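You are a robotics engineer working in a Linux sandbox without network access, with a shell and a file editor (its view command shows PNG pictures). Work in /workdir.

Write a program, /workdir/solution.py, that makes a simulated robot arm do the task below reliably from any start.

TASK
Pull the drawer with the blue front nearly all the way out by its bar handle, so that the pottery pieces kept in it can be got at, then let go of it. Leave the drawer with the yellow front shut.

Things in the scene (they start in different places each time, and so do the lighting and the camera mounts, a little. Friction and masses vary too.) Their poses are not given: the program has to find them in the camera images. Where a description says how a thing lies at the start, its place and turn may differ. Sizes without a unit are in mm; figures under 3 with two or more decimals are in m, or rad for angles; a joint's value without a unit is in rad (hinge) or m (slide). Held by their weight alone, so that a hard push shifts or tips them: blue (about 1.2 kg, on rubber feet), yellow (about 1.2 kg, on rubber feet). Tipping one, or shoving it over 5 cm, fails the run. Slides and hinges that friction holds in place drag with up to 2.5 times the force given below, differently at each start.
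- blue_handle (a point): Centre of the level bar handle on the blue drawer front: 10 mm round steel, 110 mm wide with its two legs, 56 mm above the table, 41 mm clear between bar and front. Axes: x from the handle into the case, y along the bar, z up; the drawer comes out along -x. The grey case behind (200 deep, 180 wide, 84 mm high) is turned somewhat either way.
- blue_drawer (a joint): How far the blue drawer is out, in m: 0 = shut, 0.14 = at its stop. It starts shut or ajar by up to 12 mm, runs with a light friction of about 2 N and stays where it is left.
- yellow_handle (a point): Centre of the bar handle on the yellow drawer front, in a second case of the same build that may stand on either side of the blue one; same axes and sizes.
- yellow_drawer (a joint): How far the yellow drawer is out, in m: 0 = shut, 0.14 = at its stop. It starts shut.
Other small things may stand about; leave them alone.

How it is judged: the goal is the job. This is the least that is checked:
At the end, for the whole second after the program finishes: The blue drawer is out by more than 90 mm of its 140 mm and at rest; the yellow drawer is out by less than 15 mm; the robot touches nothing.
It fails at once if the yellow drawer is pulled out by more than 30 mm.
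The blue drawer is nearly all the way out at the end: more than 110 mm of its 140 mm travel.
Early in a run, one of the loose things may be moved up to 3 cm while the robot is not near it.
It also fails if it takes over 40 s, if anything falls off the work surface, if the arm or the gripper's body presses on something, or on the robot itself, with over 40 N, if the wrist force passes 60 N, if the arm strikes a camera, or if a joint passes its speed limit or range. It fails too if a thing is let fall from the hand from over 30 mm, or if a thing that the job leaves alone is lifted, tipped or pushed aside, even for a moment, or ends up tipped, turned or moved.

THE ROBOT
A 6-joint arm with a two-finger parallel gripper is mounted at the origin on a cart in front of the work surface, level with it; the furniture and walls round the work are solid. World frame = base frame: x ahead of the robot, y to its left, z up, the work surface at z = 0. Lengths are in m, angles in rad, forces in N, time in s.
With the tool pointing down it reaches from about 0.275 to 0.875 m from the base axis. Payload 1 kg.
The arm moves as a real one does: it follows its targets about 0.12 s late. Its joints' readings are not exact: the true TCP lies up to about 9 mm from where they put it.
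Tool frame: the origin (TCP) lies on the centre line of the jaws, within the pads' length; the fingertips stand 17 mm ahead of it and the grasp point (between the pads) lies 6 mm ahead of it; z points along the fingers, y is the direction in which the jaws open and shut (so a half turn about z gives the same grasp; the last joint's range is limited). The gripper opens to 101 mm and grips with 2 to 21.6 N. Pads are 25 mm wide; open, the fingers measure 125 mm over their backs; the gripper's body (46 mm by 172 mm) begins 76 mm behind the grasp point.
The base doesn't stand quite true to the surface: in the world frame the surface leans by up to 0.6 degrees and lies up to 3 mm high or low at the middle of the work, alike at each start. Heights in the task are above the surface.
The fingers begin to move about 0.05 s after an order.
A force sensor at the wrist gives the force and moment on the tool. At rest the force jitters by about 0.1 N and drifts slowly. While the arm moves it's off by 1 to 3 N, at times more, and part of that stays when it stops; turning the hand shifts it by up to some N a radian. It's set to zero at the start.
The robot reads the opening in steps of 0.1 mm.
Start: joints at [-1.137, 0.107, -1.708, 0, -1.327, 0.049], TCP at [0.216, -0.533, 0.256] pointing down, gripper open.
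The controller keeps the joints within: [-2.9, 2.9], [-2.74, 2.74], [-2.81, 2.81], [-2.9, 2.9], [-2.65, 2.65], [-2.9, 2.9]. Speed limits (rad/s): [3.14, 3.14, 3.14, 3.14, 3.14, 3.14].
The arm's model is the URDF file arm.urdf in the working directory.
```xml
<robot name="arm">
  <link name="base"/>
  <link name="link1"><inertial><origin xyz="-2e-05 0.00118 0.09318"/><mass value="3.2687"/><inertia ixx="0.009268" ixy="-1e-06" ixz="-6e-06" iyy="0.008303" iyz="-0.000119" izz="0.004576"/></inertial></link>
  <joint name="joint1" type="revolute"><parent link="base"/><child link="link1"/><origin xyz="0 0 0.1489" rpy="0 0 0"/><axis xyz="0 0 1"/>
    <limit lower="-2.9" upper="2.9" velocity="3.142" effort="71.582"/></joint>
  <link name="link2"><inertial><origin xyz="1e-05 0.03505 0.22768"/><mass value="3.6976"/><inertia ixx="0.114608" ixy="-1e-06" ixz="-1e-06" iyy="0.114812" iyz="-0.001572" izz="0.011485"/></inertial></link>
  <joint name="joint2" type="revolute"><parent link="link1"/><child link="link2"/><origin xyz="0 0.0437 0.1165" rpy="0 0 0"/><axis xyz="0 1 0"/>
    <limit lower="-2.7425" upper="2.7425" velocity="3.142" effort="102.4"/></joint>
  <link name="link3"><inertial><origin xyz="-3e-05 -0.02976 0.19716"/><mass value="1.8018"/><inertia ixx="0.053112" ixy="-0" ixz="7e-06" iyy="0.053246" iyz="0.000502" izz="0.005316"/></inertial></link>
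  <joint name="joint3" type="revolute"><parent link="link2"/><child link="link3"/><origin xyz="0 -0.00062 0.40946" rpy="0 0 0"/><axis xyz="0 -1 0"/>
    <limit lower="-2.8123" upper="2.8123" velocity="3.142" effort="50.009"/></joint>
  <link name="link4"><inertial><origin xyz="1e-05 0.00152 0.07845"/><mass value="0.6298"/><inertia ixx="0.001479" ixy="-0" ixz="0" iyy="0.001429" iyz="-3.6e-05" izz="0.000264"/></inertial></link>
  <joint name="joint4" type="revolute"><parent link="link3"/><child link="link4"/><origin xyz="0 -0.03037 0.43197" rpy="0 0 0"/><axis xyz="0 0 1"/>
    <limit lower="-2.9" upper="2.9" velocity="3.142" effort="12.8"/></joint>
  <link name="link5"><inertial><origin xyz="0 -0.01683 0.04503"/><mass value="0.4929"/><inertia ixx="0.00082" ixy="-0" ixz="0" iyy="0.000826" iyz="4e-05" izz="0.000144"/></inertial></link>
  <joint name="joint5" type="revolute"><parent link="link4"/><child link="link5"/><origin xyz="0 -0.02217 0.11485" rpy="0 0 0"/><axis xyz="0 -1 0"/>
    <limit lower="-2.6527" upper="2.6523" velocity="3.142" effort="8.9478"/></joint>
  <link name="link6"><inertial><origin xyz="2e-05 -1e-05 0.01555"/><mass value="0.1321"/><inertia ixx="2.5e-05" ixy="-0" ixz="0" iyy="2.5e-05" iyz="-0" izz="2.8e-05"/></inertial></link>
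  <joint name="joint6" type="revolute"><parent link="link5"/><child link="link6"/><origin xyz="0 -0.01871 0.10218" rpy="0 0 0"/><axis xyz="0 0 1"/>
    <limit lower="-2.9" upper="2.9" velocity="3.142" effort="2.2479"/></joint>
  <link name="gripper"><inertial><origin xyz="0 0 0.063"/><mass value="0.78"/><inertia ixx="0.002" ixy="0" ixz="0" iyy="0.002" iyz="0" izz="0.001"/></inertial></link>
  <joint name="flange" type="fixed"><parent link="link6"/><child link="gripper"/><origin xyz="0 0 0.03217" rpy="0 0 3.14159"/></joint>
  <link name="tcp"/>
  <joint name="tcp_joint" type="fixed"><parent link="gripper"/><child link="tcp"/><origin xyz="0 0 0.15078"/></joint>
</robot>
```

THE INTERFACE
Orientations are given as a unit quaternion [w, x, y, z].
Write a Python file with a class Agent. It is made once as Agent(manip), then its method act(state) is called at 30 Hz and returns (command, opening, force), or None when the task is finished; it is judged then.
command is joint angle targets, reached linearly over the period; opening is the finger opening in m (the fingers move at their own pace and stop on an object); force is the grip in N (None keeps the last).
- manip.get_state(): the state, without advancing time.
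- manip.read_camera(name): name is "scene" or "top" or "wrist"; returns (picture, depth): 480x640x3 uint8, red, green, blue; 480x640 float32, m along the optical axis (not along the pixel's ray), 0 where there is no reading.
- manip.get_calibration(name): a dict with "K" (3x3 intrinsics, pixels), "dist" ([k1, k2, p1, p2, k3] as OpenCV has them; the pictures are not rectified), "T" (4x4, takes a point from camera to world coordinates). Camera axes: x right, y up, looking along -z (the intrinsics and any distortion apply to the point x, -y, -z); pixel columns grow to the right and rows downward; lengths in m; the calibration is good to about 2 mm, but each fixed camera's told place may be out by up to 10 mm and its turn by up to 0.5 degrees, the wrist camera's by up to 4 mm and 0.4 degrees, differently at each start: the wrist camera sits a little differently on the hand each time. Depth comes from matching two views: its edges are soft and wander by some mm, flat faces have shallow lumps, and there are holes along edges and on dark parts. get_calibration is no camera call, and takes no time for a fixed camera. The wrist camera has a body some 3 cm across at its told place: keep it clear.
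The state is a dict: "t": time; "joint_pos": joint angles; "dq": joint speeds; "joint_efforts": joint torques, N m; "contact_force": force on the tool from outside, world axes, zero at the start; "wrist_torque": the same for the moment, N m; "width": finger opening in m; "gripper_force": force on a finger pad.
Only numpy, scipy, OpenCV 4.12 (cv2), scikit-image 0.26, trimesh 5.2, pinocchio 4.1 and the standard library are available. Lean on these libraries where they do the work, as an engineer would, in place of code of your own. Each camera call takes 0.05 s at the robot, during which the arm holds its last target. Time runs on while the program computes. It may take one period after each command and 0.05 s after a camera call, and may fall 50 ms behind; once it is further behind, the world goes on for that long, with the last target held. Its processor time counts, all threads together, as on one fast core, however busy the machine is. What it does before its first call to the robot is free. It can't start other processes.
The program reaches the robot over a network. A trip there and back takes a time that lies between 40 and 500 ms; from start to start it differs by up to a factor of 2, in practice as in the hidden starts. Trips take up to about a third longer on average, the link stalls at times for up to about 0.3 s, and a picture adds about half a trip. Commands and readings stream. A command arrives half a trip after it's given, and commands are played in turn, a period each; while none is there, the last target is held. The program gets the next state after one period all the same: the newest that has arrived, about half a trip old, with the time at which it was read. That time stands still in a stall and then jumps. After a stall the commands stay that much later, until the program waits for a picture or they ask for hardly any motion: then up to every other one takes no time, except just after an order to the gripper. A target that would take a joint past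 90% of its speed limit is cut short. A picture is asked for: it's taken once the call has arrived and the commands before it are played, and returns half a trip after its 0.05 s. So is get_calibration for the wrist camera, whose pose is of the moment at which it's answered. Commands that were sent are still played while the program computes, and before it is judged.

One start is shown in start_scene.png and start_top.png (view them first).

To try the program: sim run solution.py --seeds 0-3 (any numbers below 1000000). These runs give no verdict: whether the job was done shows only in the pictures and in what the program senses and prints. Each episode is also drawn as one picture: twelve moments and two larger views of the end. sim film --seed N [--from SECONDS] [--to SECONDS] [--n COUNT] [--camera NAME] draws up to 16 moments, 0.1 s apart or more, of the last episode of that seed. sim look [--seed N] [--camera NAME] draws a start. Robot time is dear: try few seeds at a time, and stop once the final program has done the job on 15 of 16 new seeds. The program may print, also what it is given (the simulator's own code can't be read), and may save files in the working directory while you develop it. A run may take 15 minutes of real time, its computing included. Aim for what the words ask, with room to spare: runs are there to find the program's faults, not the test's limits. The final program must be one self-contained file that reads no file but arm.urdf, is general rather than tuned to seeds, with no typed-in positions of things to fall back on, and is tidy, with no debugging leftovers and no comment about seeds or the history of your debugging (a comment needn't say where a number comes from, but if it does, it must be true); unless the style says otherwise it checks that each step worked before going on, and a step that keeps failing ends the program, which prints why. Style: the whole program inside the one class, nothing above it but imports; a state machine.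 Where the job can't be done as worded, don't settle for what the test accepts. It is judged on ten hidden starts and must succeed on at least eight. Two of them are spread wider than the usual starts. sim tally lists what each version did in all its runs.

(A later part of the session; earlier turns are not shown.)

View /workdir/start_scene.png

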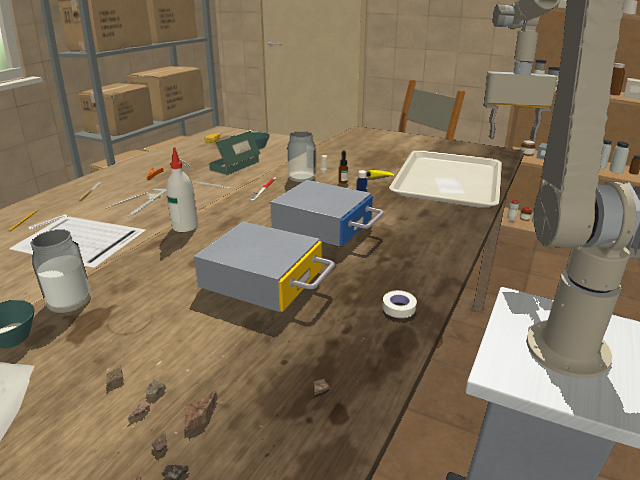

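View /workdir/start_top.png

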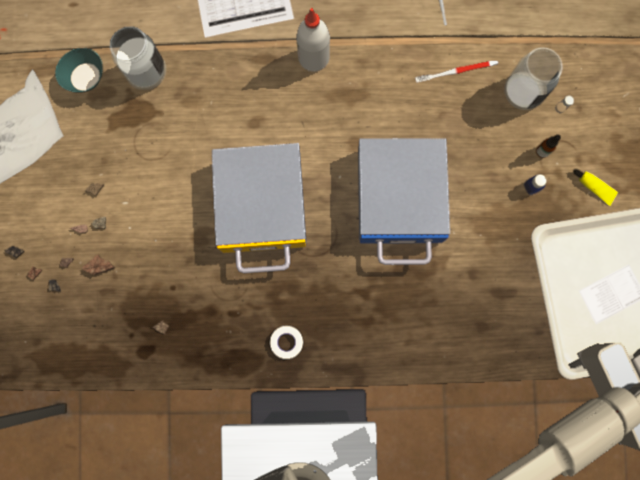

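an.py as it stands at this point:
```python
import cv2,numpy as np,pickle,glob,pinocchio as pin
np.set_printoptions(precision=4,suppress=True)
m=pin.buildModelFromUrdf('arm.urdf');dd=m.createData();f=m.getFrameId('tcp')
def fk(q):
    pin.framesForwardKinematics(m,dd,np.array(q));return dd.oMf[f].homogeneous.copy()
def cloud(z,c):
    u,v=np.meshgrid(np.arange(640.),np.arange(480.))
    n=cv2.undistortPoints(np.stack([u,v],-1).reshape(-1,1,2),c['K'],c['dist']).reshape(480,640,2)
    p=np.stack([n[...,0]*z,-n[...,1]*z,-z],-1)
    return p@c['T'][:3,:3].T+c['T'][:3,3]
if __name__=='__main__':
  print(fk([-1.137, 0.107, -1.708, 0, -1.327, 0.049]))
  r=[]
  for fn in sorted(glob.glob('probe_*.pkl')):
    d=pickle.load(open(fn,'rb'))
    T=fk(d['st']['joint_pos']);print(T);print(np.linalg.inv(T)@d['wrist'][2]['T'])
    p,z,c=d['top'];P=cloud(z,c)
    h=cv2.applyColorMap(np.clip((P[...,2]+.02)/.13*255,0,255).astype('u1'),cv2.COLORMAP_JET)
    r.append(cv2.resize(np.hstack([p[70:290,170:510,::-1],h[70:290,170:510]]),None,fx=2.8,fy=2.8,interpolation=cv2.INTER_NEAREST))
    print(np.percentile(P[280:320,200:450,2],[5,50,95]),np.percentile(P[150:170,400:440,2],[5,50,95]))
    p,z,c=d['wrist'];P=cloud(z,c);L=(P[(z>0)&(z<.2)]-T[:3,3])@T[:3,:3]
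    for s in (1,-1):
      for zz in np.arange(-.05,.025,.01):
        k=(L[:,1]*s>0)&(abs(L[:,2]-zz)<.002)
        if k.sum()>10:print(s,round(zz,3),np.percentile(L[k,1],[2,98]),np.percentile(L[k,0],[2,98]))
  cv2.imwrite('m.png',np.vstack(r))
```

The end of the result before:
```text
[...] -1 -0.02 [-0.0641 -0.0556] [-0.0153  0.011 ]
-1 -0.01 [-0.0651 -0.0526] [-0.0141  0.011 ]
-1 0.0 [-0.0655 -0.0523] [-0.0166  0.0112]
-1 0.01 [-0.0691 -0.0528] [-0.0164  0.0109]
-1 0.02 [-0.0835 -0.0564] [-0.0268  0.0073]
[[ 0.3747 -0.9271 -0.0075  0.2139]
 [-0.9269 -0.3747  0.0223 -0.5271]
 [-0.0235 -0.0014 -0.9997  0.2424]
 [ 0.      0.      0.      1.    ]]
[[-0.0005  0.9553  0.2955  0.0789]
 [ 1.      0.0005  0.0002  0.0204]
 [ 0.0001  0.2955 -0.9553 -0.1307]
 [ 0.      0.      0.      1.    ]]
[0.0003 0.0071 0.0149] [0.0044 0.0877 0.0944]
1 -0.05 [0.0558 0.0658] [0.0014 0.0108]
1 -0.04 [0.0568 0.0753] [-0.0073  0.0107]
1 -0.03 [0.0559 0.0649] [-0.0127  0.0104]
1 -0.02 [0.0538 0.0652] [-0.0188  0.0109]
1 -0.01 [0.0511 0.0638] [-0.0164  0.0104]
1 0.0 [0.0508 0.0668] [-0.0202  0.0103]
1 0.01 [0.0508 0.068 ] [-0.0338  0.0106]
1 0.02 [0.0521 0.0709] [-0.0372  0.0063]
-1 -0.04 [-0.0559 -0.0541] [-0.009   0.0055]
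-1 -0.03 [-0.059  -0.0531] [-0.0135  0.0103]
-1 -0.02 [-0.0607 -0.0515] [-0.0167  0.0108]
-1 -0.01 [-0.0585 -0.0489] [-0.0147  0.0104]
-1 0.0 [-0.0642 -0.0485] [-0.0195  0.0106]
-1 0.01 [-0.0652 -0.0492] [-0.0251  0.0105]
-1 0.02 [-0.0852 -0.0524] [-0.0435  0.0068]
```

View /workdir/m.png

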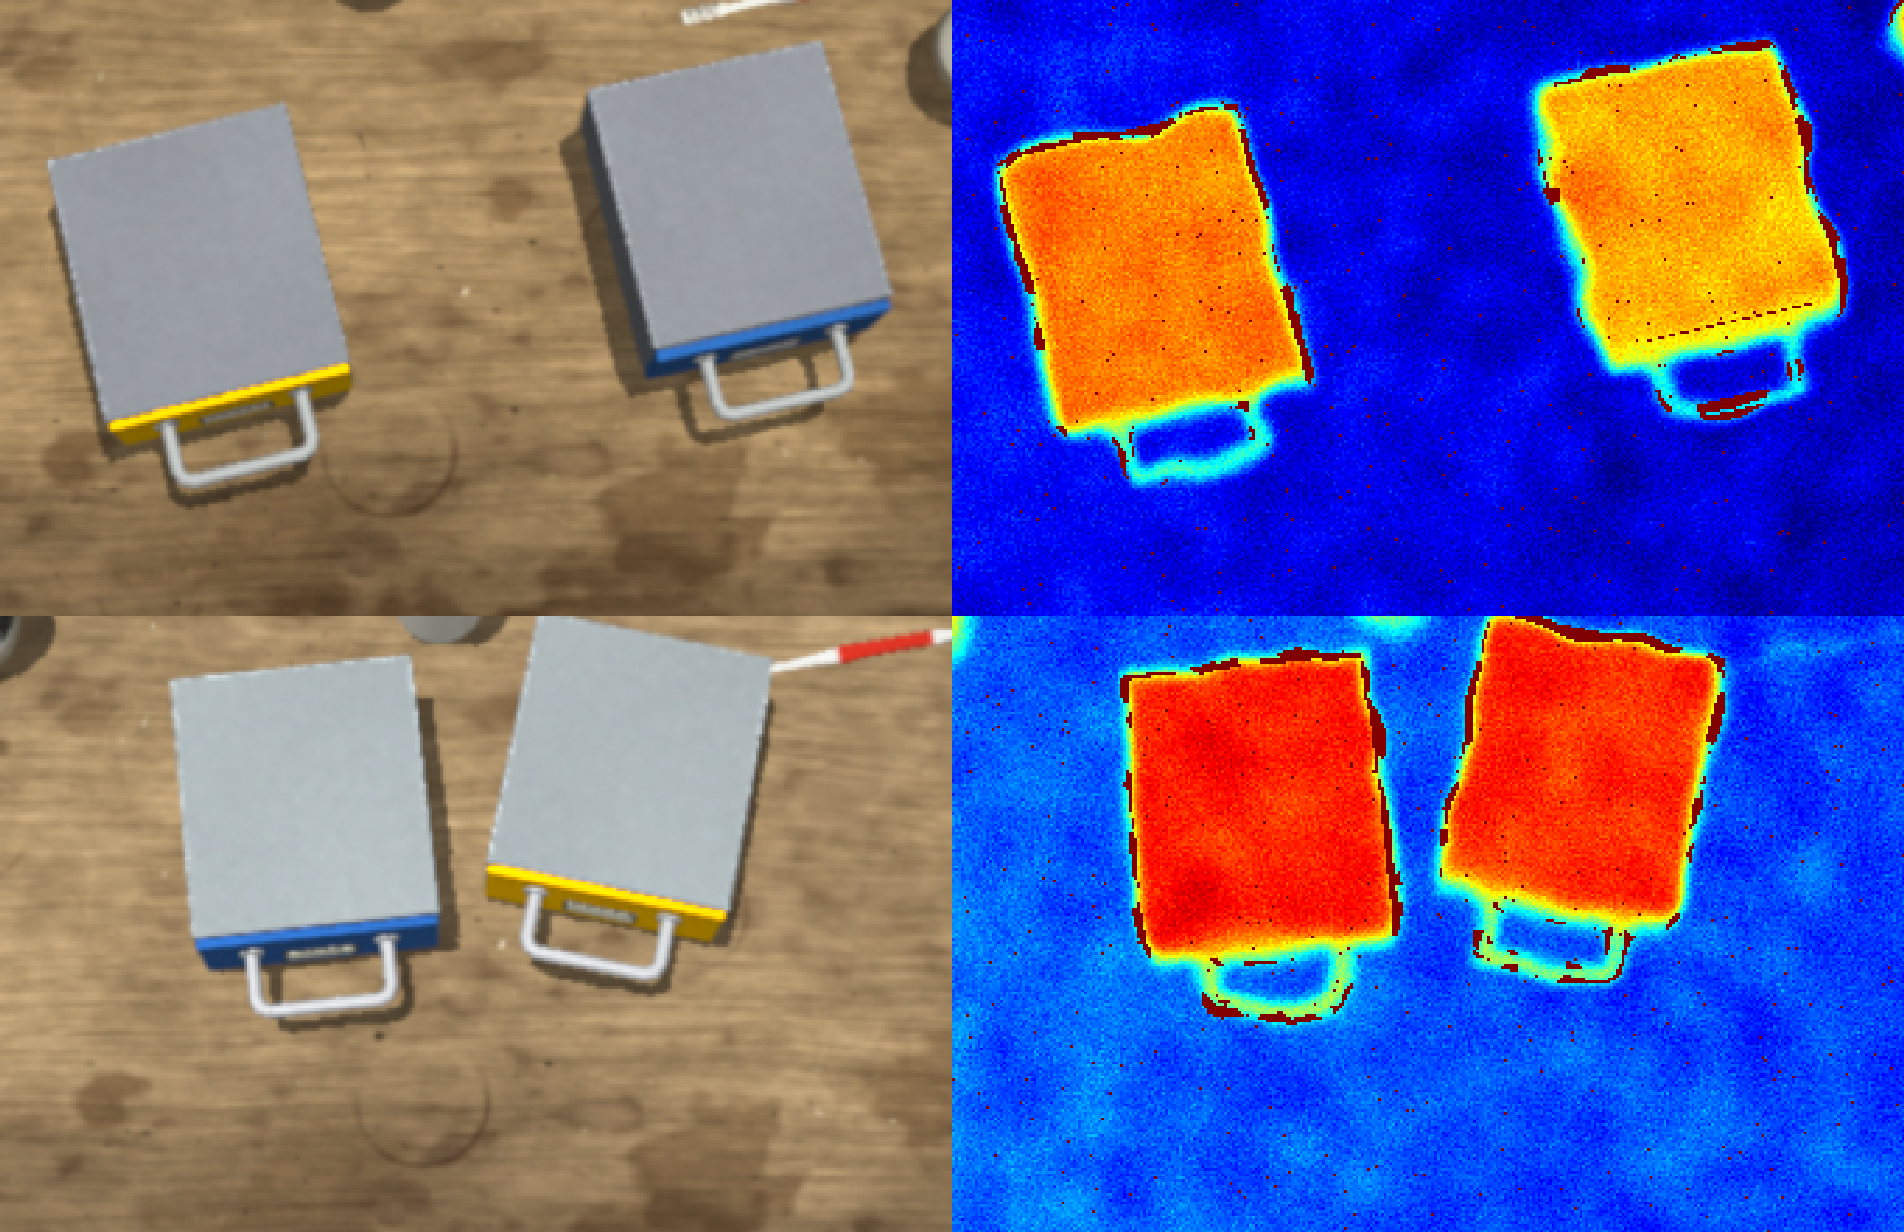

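```bash
cd /workdir; cat > probe2.py <<'E'
import numpy as np, pickle, time, cv2, pinocchio as pin
class Agent:
    def __init__(s, manip):
        s.m=manip; s.M=pin.buildModelFromUrdf('arm.urdf'); s.D=s.M.createData(); s.f=s.M.getFrameId('tcp'); s.g=None
    def fk(s,q):
        pin.framesForwardKinematics(s.M,s.D,q); return s.D.oMf[s.f].copy()
    def ik(s,p,yaw,q):
        c,n=np.cos(yaw),np.sin(yaw); G=pin.SE3(np.array([[c,n,0],[n,-c,0],[0,0,-1.]]),np.array(p))
        for i in range(50):
            e=pin.log6(s.fk(q).actInv(G)).vector
            q=q+.5*np.linalg.solve(pin.computeFrameJacobian(s.M,s.D,q,s.f),e)
        return q
    def act(s,st):
        s.st=st
        if s.g is None: s.g=s.run()
        return next(s.g,None)
    def run(s):
        d={'top':s.m.read_camera('top')+(s.m.get_calibration('top'),)}
        p,z,c=d['top']; h=cv2.cvtColor(p,cv2.COLOR_RGB2HSV)
        k=cv2.inRange(h,(100,130,40),(120,255,255))
        n,l,a,_=cv2.connectedComponentsWithStats(k); v,u=np.nonzero((l==1+a[1:,4].argmax()))
        r=cv2.undistortPoints(np.c_[u,v].astype(float)[:,None],c['K'],c['dist'])[:,0]
        r=np.c_[r[:,0],-r[:,1],-np.ones(len(r))]@c['T'][:3,:3].T; o=c['T'][:3,3]
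        P=(o+r*((.05-o[2])/r[:,2:]))[:,:2]; m=P.mean(0); x=np.linalg.svd(P-m,full_matrices=False)[2][1]; x*=np.sign(x[0]); yaw=np.arctan2(x[1],x[0])
        d['guess']=(m,yaw); q=s.st['joint_pos'].copy(); log=[]
        for i,(zz,T) in enumerate([(.22,90),(.16,30),(.12,30)]):
            q1=s.ik([*(m-.046*x),zz],yaw-np.pi/2,q)
            for t in np.r_[np.linspace(0,1,T),np.ones(30)]:
                qq=q+(q1-q)*t**3*(10-15*t+6*t*t); log.append((qq,s.st)); yield qq,.044,10
            q=q1
            d[i]=s.m.read_camera('wrist')+(s.m.get_calibration('wrist'),s.st)
            print(q.round(3),(s.st['joint_pos']-q).round(4),s.fk(s.st['joint_pos']).translation-s.fk(q).translation,s.st['contact_force'],s.st['t'])
        d['log']=log
        pickle.dump(d,open('w_%d.pkl'%(time.time()*10%1e6),'wb'))
E
sim run probe2.py --seeds 3-4; python -c "
import cv2,numpy as np,pickle,glob
r=[]
for f in sorted(glob.glob('w_*.pkl')):
  d=pickle.load(open(f,'rb'))
  r.append(np.hstack([d[i][0][...,::-1] for i in range(3)]))
from an import cloud
hs=[]
for i in range(3):
  P=cloud(d[i][1],d[i][2]);h=cv2.applyColorMap(np.clip((P[...,2]+.02)/.13*255,0,255).astype('u1'),cv2.COLORMAP_JET);h[d[i][1]==0]=0;hs.append(h)
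cv2.imwrite('m.png',np.vstack(r+[np.hstack(hs)]))
"
```

View /workdir/m.png

```text
seed 3: ran (10.13 s)
  peaks (forces smoothed over 0.04 s; joint_speed as a share of its limit): {'wrist_N': 1.47, 'joint_speed': 0.19}
  printed:
    [-0.527  0.241 -1.623  0.    -1.278  1.009] [ 0.      0.      0.     -0.0001  0.      0.    ] [-9.29285725e-06 -3.13534848e-05 -8.56211024e-06] [-0.01359792 -0.2595481  -0.34086395] 4.1167
    [-0.527  0.29  -1.68   0.    -1.172  1.009] [ 0.     -0.     -0.      0.      0.0001  0.    ] [1.99887036e-05 5.44217789e-06 1.42861989e-05] [ 0.22830079 -0.1950826  -0.34073514] 6.3333
    [-0.527  0.332 -1.708  0.    -1.101  1.009] [ 0.      0.     -0.0002  0.      0.     -0.    ] [-8.13840512e-05  6.70618130e-05 -1.29781437e-04] [ 0.25411838 -0.07749853 -0.71722439] 8.5583
seed 4: ran (10.5 s)
  peaks (forces smoothed over 0.04 s; joint_speed as a share of its limit): {'wrist_N': 1.54, 'joint_speed': 0.32}
  printed:
    [ 0.24   0.204 -1.666  0.    -1.271  1.642] [-0.     -0.     -0.     -0.0002 -0.      0.    ] [ 1.69859221e-05 -6.86571605e-05  8.67545267e-06] [ 0.18102575  0.5077677  -0.06810331] 3.9667
    [ 0.24   0.255 -1.723  0.    -1.164  1.642] [ 0.     -0.     -0.     -0.      0.0001 -0.    ] [1.32492840e-05 5.21296058e-06 1.45025354e-05] [-0.0560064   0.34442372 -0.07336591] 6.5333
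    [ 0.24   0.297 -1.752  0.    -1.092  1.642] [ 0. -0. -0.  0.  0. -0.] [-9.55812654e-07  3.30912567e-05  2.42558519e-05] [-0.02218484  0.529037   -0.16246445] 8.8417
seed 3 drawn, picture: /workdir/pics/film_4_3.png
seed 4 drawn, picture: /workdir/pics/film_4_4.png
2 run
```

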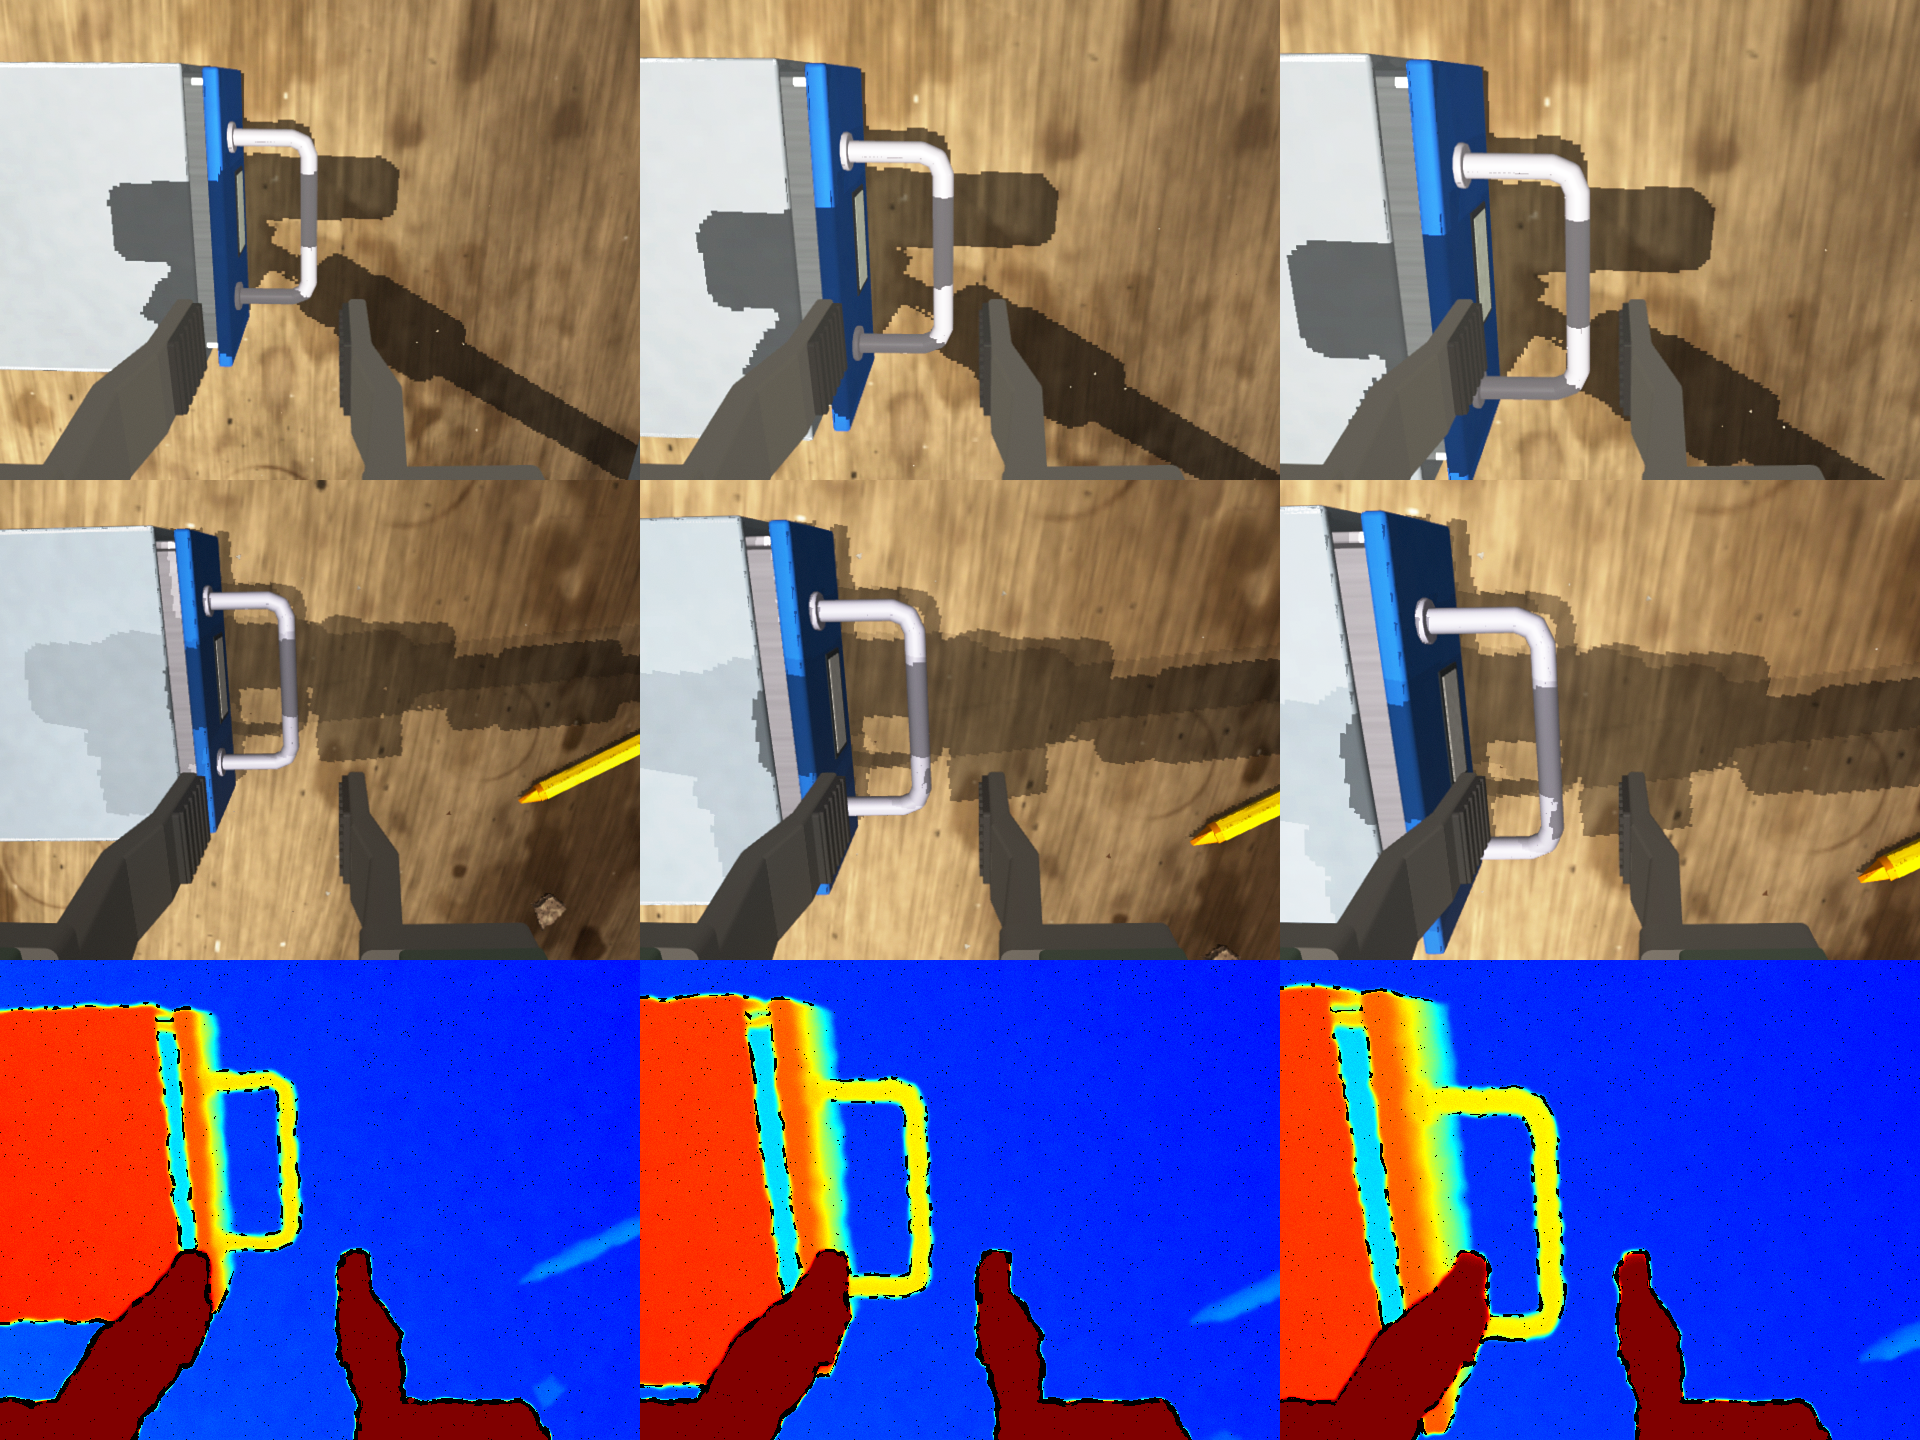

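```bash
cd /workdir; cat > solution.py <<'E'
import cv2
import numpy as np
import pinocchio as pin
from scipy import ndimage, stats


class Agent:
    """Pulls the blue drawer out by its bar, gripped from above, and lets go.

    A state machine. Each state is a generator that yields one command per
    period and returns the next state (None ends the program):

        survey -> inspect -> line_up -> descend -> grasp -> pull -> release
        -> park -> survey, which ends the program once the drawer is seen out.

    A handle pose is a pin.SE3 at the centre of the bar: x into the case,
    y along the bar, z up. Units are m, rad, N and s.
    """

    PERIOD = 1 / 30

    # The drawer unit.
    CASE_DEPTH = 0.200
    CASE_WIDTH = 0.180
    CASE_HEIGHT = 0.084
    BAR_HEIGHT = 0.056
    BAR_DIAMETER = 0.010
    BAR_TO_EDGE = 0.054       # bar centre to the inner top edge of the front
    EDGE_HEIGHT = 0.081       # that edge above the table
    TRAVEL = 0.140
    GOAL_OUT = 0.128          # short of the stop, where a pull drags the case
    ENOUGH_OUT = 0.118
    BLUE_HSV = ((98, 120, 20), (125, 255, 255))

    # The hand. Heights are those of the TCP above the bar.
    JAWS_OPEN = 0.100
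    JAWS_AROUND_BAR = 0.042
    GRIP_FORCE = 10.0
    GRIP_BIAS = 0.003         # toward the robot: closing must not push the case
    VIEW_HEIGHT = 0.150
    HOVER_HEIGHT = 0.070
    GRASP_HEIGHT = 0.004
    FORCE_LIMIT = 14.0

    # Peak speeds.
    TRANSIT_SPEED = 0.55
    NEAR_SPEED = 0.20
    CONTACT_SPEED = 0.08
    JOINT_SPEED = 1.5
    JOINT_RANGE = np.array([2.9, 2.74, 2.81, 2.9, 2.65, 2.9])

    MAX_FAILURES = 3          # of any one step
    LAST_START = 25.0         # latest time at which a new attempt still fits

    def __init__(self, manip):
        self.manip = manip
        self.model = pin.buildModelFromUrdf("arm.urdf")
        self.data = self.model.createData()
        self.tcp = self.model.getFrameId("tcp")
        self.sensed = None        # newest robot state
        self.target = None        # last joint targets sent
        self.jaws = self.JAWS_OPEN
        self.home = None          # TCP position and heading, clear of the top camera
        self.heading = None       # of the tool's x axis, not wrapped
        self.quarter_turn = None  # from the handle's heading to the tool's
        self.handle = None
        self.drawer_out = None
        self.failures = {}
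        self.state = self.survey()

    def act(self, state):
        self.sensed = state
        if self.target is None:
            self.target = np.array(state["joint_pos"], float)
            start = self.forward(self.target)
            self.heading = self.yaw_of(start)
            self.home = (start.translation.copy(), self.heading)
        while self.state is not None:
            try:
                return next(self.state)
            except StopIteration as end:
                self.state = end.value() if end.value else None
        return None

    # ------------------------------------------------------------ states

    def survey(self):
        """Find the blue drawer in the top camera and measure how far it is out."""
        yield from self.hold(0.1)
        view = self.look("top")
        handle = self.find_blue_front(view)
        for _ in range(2):
            handle = self.fit_handle(view, handle) if handle is not None else None
        out = self.measure_out(view, handle) if handle is not None else None
        if out is None:
            return self.retry("the top camera does not show the blue drawer", self.survey)
        self.handle, self.drawer_out = handle, out
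        if out >= self.ENOUGH_OUT:
            print(f"Done: the blue drawer is out by {out * 1000:.0f} mm.")
            return None
        if self.sensed["t"] > self.LAST_START:
            print(f"Giving up: the drawer is out by only {out * 1000:.0f} mm and time is short.")
            return None
        # Of the two equal grasps, take the one further from the last joint's limits.
        x, y, _ = handle.translation
        self.quarter_turn = np.pi / 2 if np.arctan2(y, x) > self.yaw_of(handle) else -np.pi / 2
        return self.inspect

    def inspect(self):
        """Measure the handle from close by, with the wrist camera."""
        self.jaws = self.JAWS_OPEN
        if not (yield from self.move_by_handle(0, self.VIEW_HEIGHT, self.TRANSIT_SPEED)):
            return self.retry("the hand did not get above the handle", self.park)
        view = self.look("wrist")
        handle = self.fit_handle(view, self.handle)
        if handle is None or not self.bar_is_at(view, handle):
            return self.retry("the wrist camera does not show the handle", self.park)
        shift = np.linalg.norm((handle.translation - self.handle.translation)[:2])
        self.handle = handle
        if shift > 0.025:
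            return self.retry("the handle is not where it was last seen", self.inspect)
        return self.line_up

    def line_up(self):
        """Narrow the jaws just above the bar and check that it is below them."""
        self.jaws = self.JAWS_AROUND_BAR
        if not (yield from self.move_by_handle(self.GRIP_BIAS, self.HOVER_HEIGHT, self.NEAR_SPEED)):
            return self.retry("the hand did not get in line with the bar", self.inspect)
        if not (yield from self.await_jaws(self.jaws)):
            return self.retry("the jaws did not narrow", self.inspect)
        if not self.bar_is_at(self.look("wrist"), self.handle):
            return self.retry("the bar is not below the jaws", self.inspect)
        return self.descend

    def descend(self):
        """Lower one finger in front of the bar and the other behind it."""
        if not (yield from self.move_by_handle(self.GRIP_BIAS, self.GRASP_HEIGHT,
                                               self.CONTACT_SPEED, guarded=True)):
            yield from self.rise()
            return self.retry("the fingers were stopped on the way down", self.inspect)
        return self.grasp

    def grasp(self):
        self.jaws = 0.0
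        if not (yield from self.await_jaws(self.BAR_DIAMETER)):
            self.retry_after_release("the jaws did not close on the bar")
            return self.release
        return self.pull

    def pull(self):
        """Draw the bar straight out. The next survey judges the result."""
        back = self.GOAL_OUT - self.drawer_out
        if not (yield from self.move_by_handle(back, self.GRASP_HEIGHT,
                                               self.CONTACT_SPEED, guarded=True)):
            self.retry_after_release("the drawer resisted the pull")
        elif not self.jaws_at(self.BAR_DIAMETER):
            self.retry_after_release("the bar slipped from the jaws")
        return self.release

    def release(self):
        """Let go of the bar and lift the fingers clear."""
        self.jaws = self.JAWS_AROUND_BAR
        if not (yield from self.await_jaws(self.jaws)):
            return self.retry("the jaws did not open", self.release)
        if not (yield from self.rise()):
            return self.retry("the hand did not lift clear", self.release)
        return None if self.gave_up() else self.park

    def park(self):
        """Take the arm out of the way of the drawer and of the top camera."""
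        if not (yield from self.move(*self.home, self.TRANSIT_SPEED)):
            return self.retry("the arm did not get back to its start", self.park)
        return self.survey

    # ---------------------------------------------------------- failures

    def retry(self, reason, next_state):
        """Count a failure; return next_state, or None if it keeps happening."""
        self.retry_after_release(reason)
        return None if self.gave_up() else next_state

    def retry_after_release(self, reason):
        self.failures[reason] = self.failures.get(reason, 0) + 1
        print(f"{'Giving up' if self.gave_up() else 'Setback'}: {reason}.")

    def gave_up(self):
        return max(self.failures.values(), default=0) >= self.MAX_FAILURES

    # ------------------------------------------------------------ motion

    def command(self):
        return self.target.copy(), self.jaws, self.GRIP_FORCE

    def hold(self, seconds):
        for _ in range(round(seconds / self.PERIOD)):
            yield self.command()

    def await_condition(self, condition, timeout, steady=2):
        """Hold until the condition is true in `steady` fresh readings in a row."""
        count, stamp = 0, self.sensed["t"]
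        for _ in range(round(timeout / self.PERIOD)):
            yield self.command()
            if self.sensed["t"] > stamp:
                count, stamp = count + 1 if condition() else 0, self.sensed["t"]
            if count >= steady:
                return True
        return False

    def jaws_at(self, width):
        return abs(self.sensed["width"] - width) < 0.004

    def await_jaws(self, width):
        return (yield from self.await_condition(lambda: self.jaws_at(width), 2.5, steady=5))

    def rise(self):
        """Go straight up to the viewing height."""
        position = self.forward(self.target).translation
        position[2] = self.handle.translation[2] + self.VIEW_HEIGHT
        return (yield from self.move(position, self.heading, self.NEAR_SPEED))

    def move_by_handle(self, back, height, speed, guarded=False):
        """Move the TCP `back` in front of the bar and `height` above it, jaws across it."""
        position = self.handle.act(np.array([-back, 0.0, height]))
        heading = self.yaw_of(self.handle) + self.quarter_turn
        return (yield from self.move(position, heading, speed, guarded))

    def move(self, position, heading, speed, guarded=False):
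        """Minimum-jerk straight line, tool down. Returns whether the arm got there."""
        start, start_heading = self.forward(self.target).translation, self.heading
        goal = self.inverse(position, heading, self.target)
        if goal is None:
            return False
        at_peak_speed = max(np.linalg.norm(position - start) / speed,
                            np.abs(goal - self.target).max() / self.JOINT_SPEED)
        steps = int(np.ceil(max(1.875 * at_peak_speed, 0.5) / self.PERIOD))
        force_before = np.array(self.sensed["contact_force"])
        for u in np.arange(1, steps + 1) / steps:
            s = u ** 3 * (10 - 15 * u + 6 * u ** 2)
            turned = start_heading + s * (heading - start_heading)
            joints = self.inverse(start + s * (position - start), turned, self.target)
            force = np.linalg.norm(self.sensed["contact_force"] - force_before)
            if joints is None or (guarded and force > self.FORCE_LIMIT):
                return False
            self.target, self.heading = joints, turned
            yield self.command()
        return (yield from self.await_condition(self.arrived, 2.0))

    def arrived(self):
        return (np.abs(self.sensed["joint_pos"] - self.target).max() < 0.004
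                and np.abs(self.sensed["dq"]).max() < 0.02)

    # -------------------------------------------------------- kinematics

    @staticmethod
    def level_pose(position, yaw):
        return pin.SE3(pin.rpy.rpyToMatrix(0.0, 0.0, yaw), np.array(position, float))

    @staticmethod
    def yaw_of(pose):
        return np.arctan2(pose.rotation[1, 0], pose.rotation[0, 0])

    def forward(self, joints):
        pin.framesForwardKinematics(self.model, self.data, joints)
        return self.data.oMf[self.tcp].copy()

    def inverse(self, position, heading, joints):
        """Joints near `joints` that point the tool down there; None if out of reach."""
        goal = pin.SE3(pin.rpy.rpyToMatrix(np.pi, 0.0, heading), np.array(position, float))
        for _ in range(100):
            tool = self.forward(joints)
            error = np.r_[goal.translation - tool.translation,
                          pin.log3(goal.rotation @ tool.rotation.T)]
            if np.linalg.norm(error) < 1e-5:
                return joints if np.all(np.abs(joints) < self.JOINT_RANGE - 0.02) else None
            jacobian = pin.computeFrameJacobian(self.model, self.data, joints, self.tcp,
                                                pin.LOCAL_WORLD_ALIGNED)
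            step = np.linalg.lstsq(jacobian, error, rcond=1e-4)[0]
            joints = joints + step * min(1.0, 0.2 / np.abs(step).max())
        return None

    # -------------------------------------------------------- perception

    def look(self, camera):
        """A picture with its calibration, and the world point of every other pixel."""
        picture, depth = self.manip.read_camera(camera)
        view = dict(self.manip.get_calibration(camera), picture=picture)
        view["pose"] = np.asarray(view["T"]) @ np.diag([1.0, -1.0, -1.0, 1.0])  # OpenCV axes
        rows, columns = (2 * index for index in np.nonzero(depth[::2, ::2] > 0))
        view["points"] = (view["pose"][:3, 3]
                          + self.rays(view, rows, columns) * depth[rows, columns, None])
        view["depth"] = depth
        return view

    @staticmethod
    def rays(view, rows, columns):
        """World directions of pixels, scaled to unit depth."""
        pixels = np.column_stack([columns, rows]).astype(float)[:, None]
        flat = cv2.undistortPoints(pixels, view["K"], view["dist"])[:, 0]
        return np.column_stack([flat, np.ones(len(flat))]) @ view["pose"][:3, :3].T

    @staticmethod
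    def points_in(view, frame):
        return (view["points"] - frame.translation) @ frame.rotation

    @staticmethod
    def plan_view(view, frame, xs, ys, z):
        """The picture laid on the plane at height z of `frame`: a row per y, a column per x."""
        grid = np.stack(np.broadcast_arrays(xs[None], ys[:, None], z), axis=-1)
        to_camera = np.linalg.inv(view["pose"]) @ frame.homogeneous
        pixels, _ = cv2.projectPoints(grid.reshape(-1, 3), cv2.Rodrigues(to_camera[:3, :3])[0],
                                      to_camera[:3, 3], view["K"], view["dist"])
        pixels = pixels.reshape(len(ys), len(xs), 2).astype(np.float32)
        return cv2.remap(view["picture"], pixels, None, cv2.INTER_LINEAR)

    def blue_mask(self, picture):
        return cv2.inRange(cv2.cvtColor(picture, cv2.COLOR_RGB2HSV), *self.BLUE_HSV) > 0

    def find_blue_front(self, view):
        """Rough handle pose from the blue patch that has the size of a drawer front."""
        labels, count = ndimage.label(ndimage.binary_closing(self.blue_mask(view["picture"]),
                                                             np.ones((3, 3))))
        sizes = np.bincount(labels.ravel())[1:]
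        for index in np.argsort(-sizes)[:5]:
            rows, columns = np.nonzero(labels == index + 1)
            if len(rows) < 50:
                break
            origin, rays = view["pose"][:3, 3], self.rays(view, rows, columns)
            patch = (origin + rays * (self.BAR_HEIGHT - origin[2]) / rays[:, 2:])[:, :2]
            centre = patch.mean(axis=0)
            along, inward = np.linalg.eigh(np.cov(patch.T))[1].T[::-1]
            if abs(np.ptp(patch @ along) - self.CASE_WIDTH) < 0.04:
                inward = inward * np.sign(inward @ centre)  # the fronts face the robot
                return self.level_pose([*(centre - self.BAR_TO_EDGE * inward), self.BAR_HEIGHT],
                                       np.arctan2(inward[1], inward[0]))
        return None

    def fit_handle(self, view, guess):
        """Handle pose near `guess`: height from depth, the rest from the blue front's top edge."""
        x, y, z = self.points_in(view, guess).T
        lid = self.CASE_HEIGHT - self.BAR_HEIGHT
        on_lid = (x > 0.08) & (x < 0.33) & (np.abs(y) < 0.06) & (np.abs(z - lid) < 0.025)
        on_table = (x > -0.12) & (x < -0.03) & (np.abs(y) < 0.08) & (np.abs(z + self.BAR_HEIGHT) < 0.03)
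        if on_lid.sum() > 200:
            rise = np.median(z[on_lid]) - lid
        elif on_table.sum() > 200:
            rise = np.median(z[on_table]) + self.BAR_HEIGHT
        else:
            return None

        xs = self.BAR_TO_EDGE + np.arange(-0.06, 0.06, 0.0005)
        ys = np.arange(-0.14, 0.14, 0.002)
        blue = self.blue_mask(self.plan_view(view, guess, xs, ys,
                                             rise + self.EDGE_HEIGHT - self.BAR_HEIGHT))
        blue = ndimage.binary_opening(blue, np.ones((1, 6)))
        rows = blue.any(axis=1)
        if rows.sum() < 40:
            return None
        edge_x, edge_y = xs[::-1][blue[rows, ::-1].argmax(axis=1)], ys[rows]
        slope, offset = stats.siegelslopes(edge_x, edge_y)
        on_edge = np.abs(edge_x - offset - slope * edge_y) < 0.003
        edge_x, edge_y = edge_x[on_edge], edge_y[on_edge]
        if len(edge_y) < 40 or abs(np.ptp(edge_y) - self.CASE_WIDTH) > 0.03:
            return None
        slope, offset = np.polyfit(edge_y, edge_x, 1)
        middle = (edge_y.min() + edge_y.max()) / 2
        edge = guess * self.level_pose([offset + slope * middle, middle, rise], -np.arctan(slope))
        return edge * self.level_pose([-self.BAR_TO_EDGE, 0, 0], 0.0)

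    def bar_is_at(self, view, handle):
        """Whether depth shows a bar where `handle` puts it."""
        x, y, z = self.points_in(view, handle).T
        on_bar = (np.abs(x) < 0.025) & (np.abs(y) < 0.03) & (np.abs(z) < 0.012)
        return on_bar.sum() > 40 and abs(np.median(x[on_bar])) < 0.005

    def measure_out(self, view, handle):
        """How far the drawer is out, from the distance to the back edge of its case."""
        x, y, z = self.points_in(view, handle).T
        lid = self.CASE_HEIGHT - self.BAR_HEIGHT
        shut = self.BAR_TO_EDGE + self.CASE_DEPTH
        high = (np.abs(y) < 0.07) & (np.abs(z - lid) < 0.03)
        bins = np.arange(shut - 0.04, shut + self.TRAVEL + 0.04, 0.008)
        counts = np.histogram(x[high], bins)[0]
        past_lid = counts < 0.4 * counts.max()
        if past_lid[0] or not past_lid.any():
            return None
        # Depth edges wander, so take the sharpest change of colour near that one.
        xs = bins[past_lid.argmax()] + np.arange(-0.018, 0.018, 0.0005)
        strip = self.plan_view(view, handle, xs, np.arange(-0.07, 0.07, 0.002), lid)
        change = ndimage.gaussian_filter1d(np.median(strip, axis=0), 2, axis=0, order=1)
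        return xs[np.linalg.norm(change, axis=1).argmax()] - shut
E
cat > off.py <<'E'
import pickle,glob,numpy as np,time,cv2
from solution import Agent
np.set_printoptions(precision=4,suppress=True)
class M:
    def read_camera(s,c): return s.v[:2]
    def get_calibration(s,c): return s.v[2]
m=M();a=Agent(m);ims=[]
for f in sorted(glob.glob('probe_*.pkl')+glob.glob('w_*.pkl')):
    d=pickle.load(open(f,'rb'));m.v=d['top'];t=time.process_time();v=a.look('top');h=a.find_blue_front(v)
    for i in range(2): h=a.fit_handle(v,h); print(f,h.translation,np.degrees(a.yaw_of(h)))
    print('out',a.measure_out(v,h),time.process_time()-t)
    for i in range(3):
        if i not in d: break
        m.v=d[i];v=a.look('wrist');g=a.fit_handle(v,h)
        if g is None: print(None);continue
        x,y,z=a.points_in(v,g).T
        b=(abs(x)<.025)&(abs(y)<.03)&(abs(z)<.012); e=(abs(x-.051)<.001)&(abs(y)<.07)&(z>0)&(z<.04); tb=(x<-.03)&(x>-.1)&(abs(y)<.08)&(z<-.03)
        print(i,g.translation,np.degrees(a.yaw_of(g)),'bar',b.sum(),np.median(x[b]).round(4),np.median(z[b]).round(4),'edge h',np.median(z[e])+.056,'table',np.median(z[tb])+.056)
        if i==1:
          for zz in (0,.025):
            im=a.plan_view(v,g,np.arange(-.02,.08,.00025),np.arange(-.1,.1,.00025),zz); im[:,::40]=(255,0,0);im[400]=(255,0,0); ims.append(im[...,::-1])
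cv2.imwrite('m.png',np.hstack(ims))
E
python off.py
```

View /workdir/m.png

```text
probe_183043.pkl [ 0.5645 -0.3177  0.0443] 11.828428947615436
probe_183043.pkl [ 0.5647 -0.3187  0.0443] 11.851132532758124
out 0.0015000000000000013 0.289604188
probe_183064.pkl [0.6145 0.0288 0.0621] 5.958933583889541
probe_183064.pkl [0.6144 0.0288 0.0622] 5.943530931570025
out -0.0005000000000000004 0.18475492699999974
w_184128.pkl [ 0.5162 -0.3344  0.0535] 1.7255069699220686
w_184128.pkl [ 0.5162 -0.3345  0.0535] 1.7445275293271545
out 0.01100000000000001 0.17932434300000022
0 [ 0.517  -0.3367  0.0619] 1.0054991777379736 bar 333 0.0012 0.0028 edge h 0.07802591447061079 table -0.00190618904876734
1 [ 0.5164 -0.3369  0.0611] 1.18864270366626 bar 529 0.0015 0.003 edge h 0.07826175741555826 table -0.0016887658740523531
2 [ 0.5158 -0.3399  0.0603] 1.1618868340217396 bar 747 0.0015 0.0034 edge h 0.0785171832493538 table -0.001506012897304676
w_184136.pkl [0.59   0.116  0.0479] 9.996291731465403
w_184136.pkl [0.5902 0.115  0.0479] 9.970434871010482
out 0.010000000000000009 0.1703603290000002
None
1 [0.6018 0.1086 0.0597] 10.36401416981403 bar 541 0.0013 0.0028 edge h 0.07818562215248455 table -0.002126173194504824
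2 [0.6013 0.1096 0.0591] 10.308099462753065 bar 748 0.0014 0.0032 edge h 0.07832047841466636 table -0.001986649864934298
```

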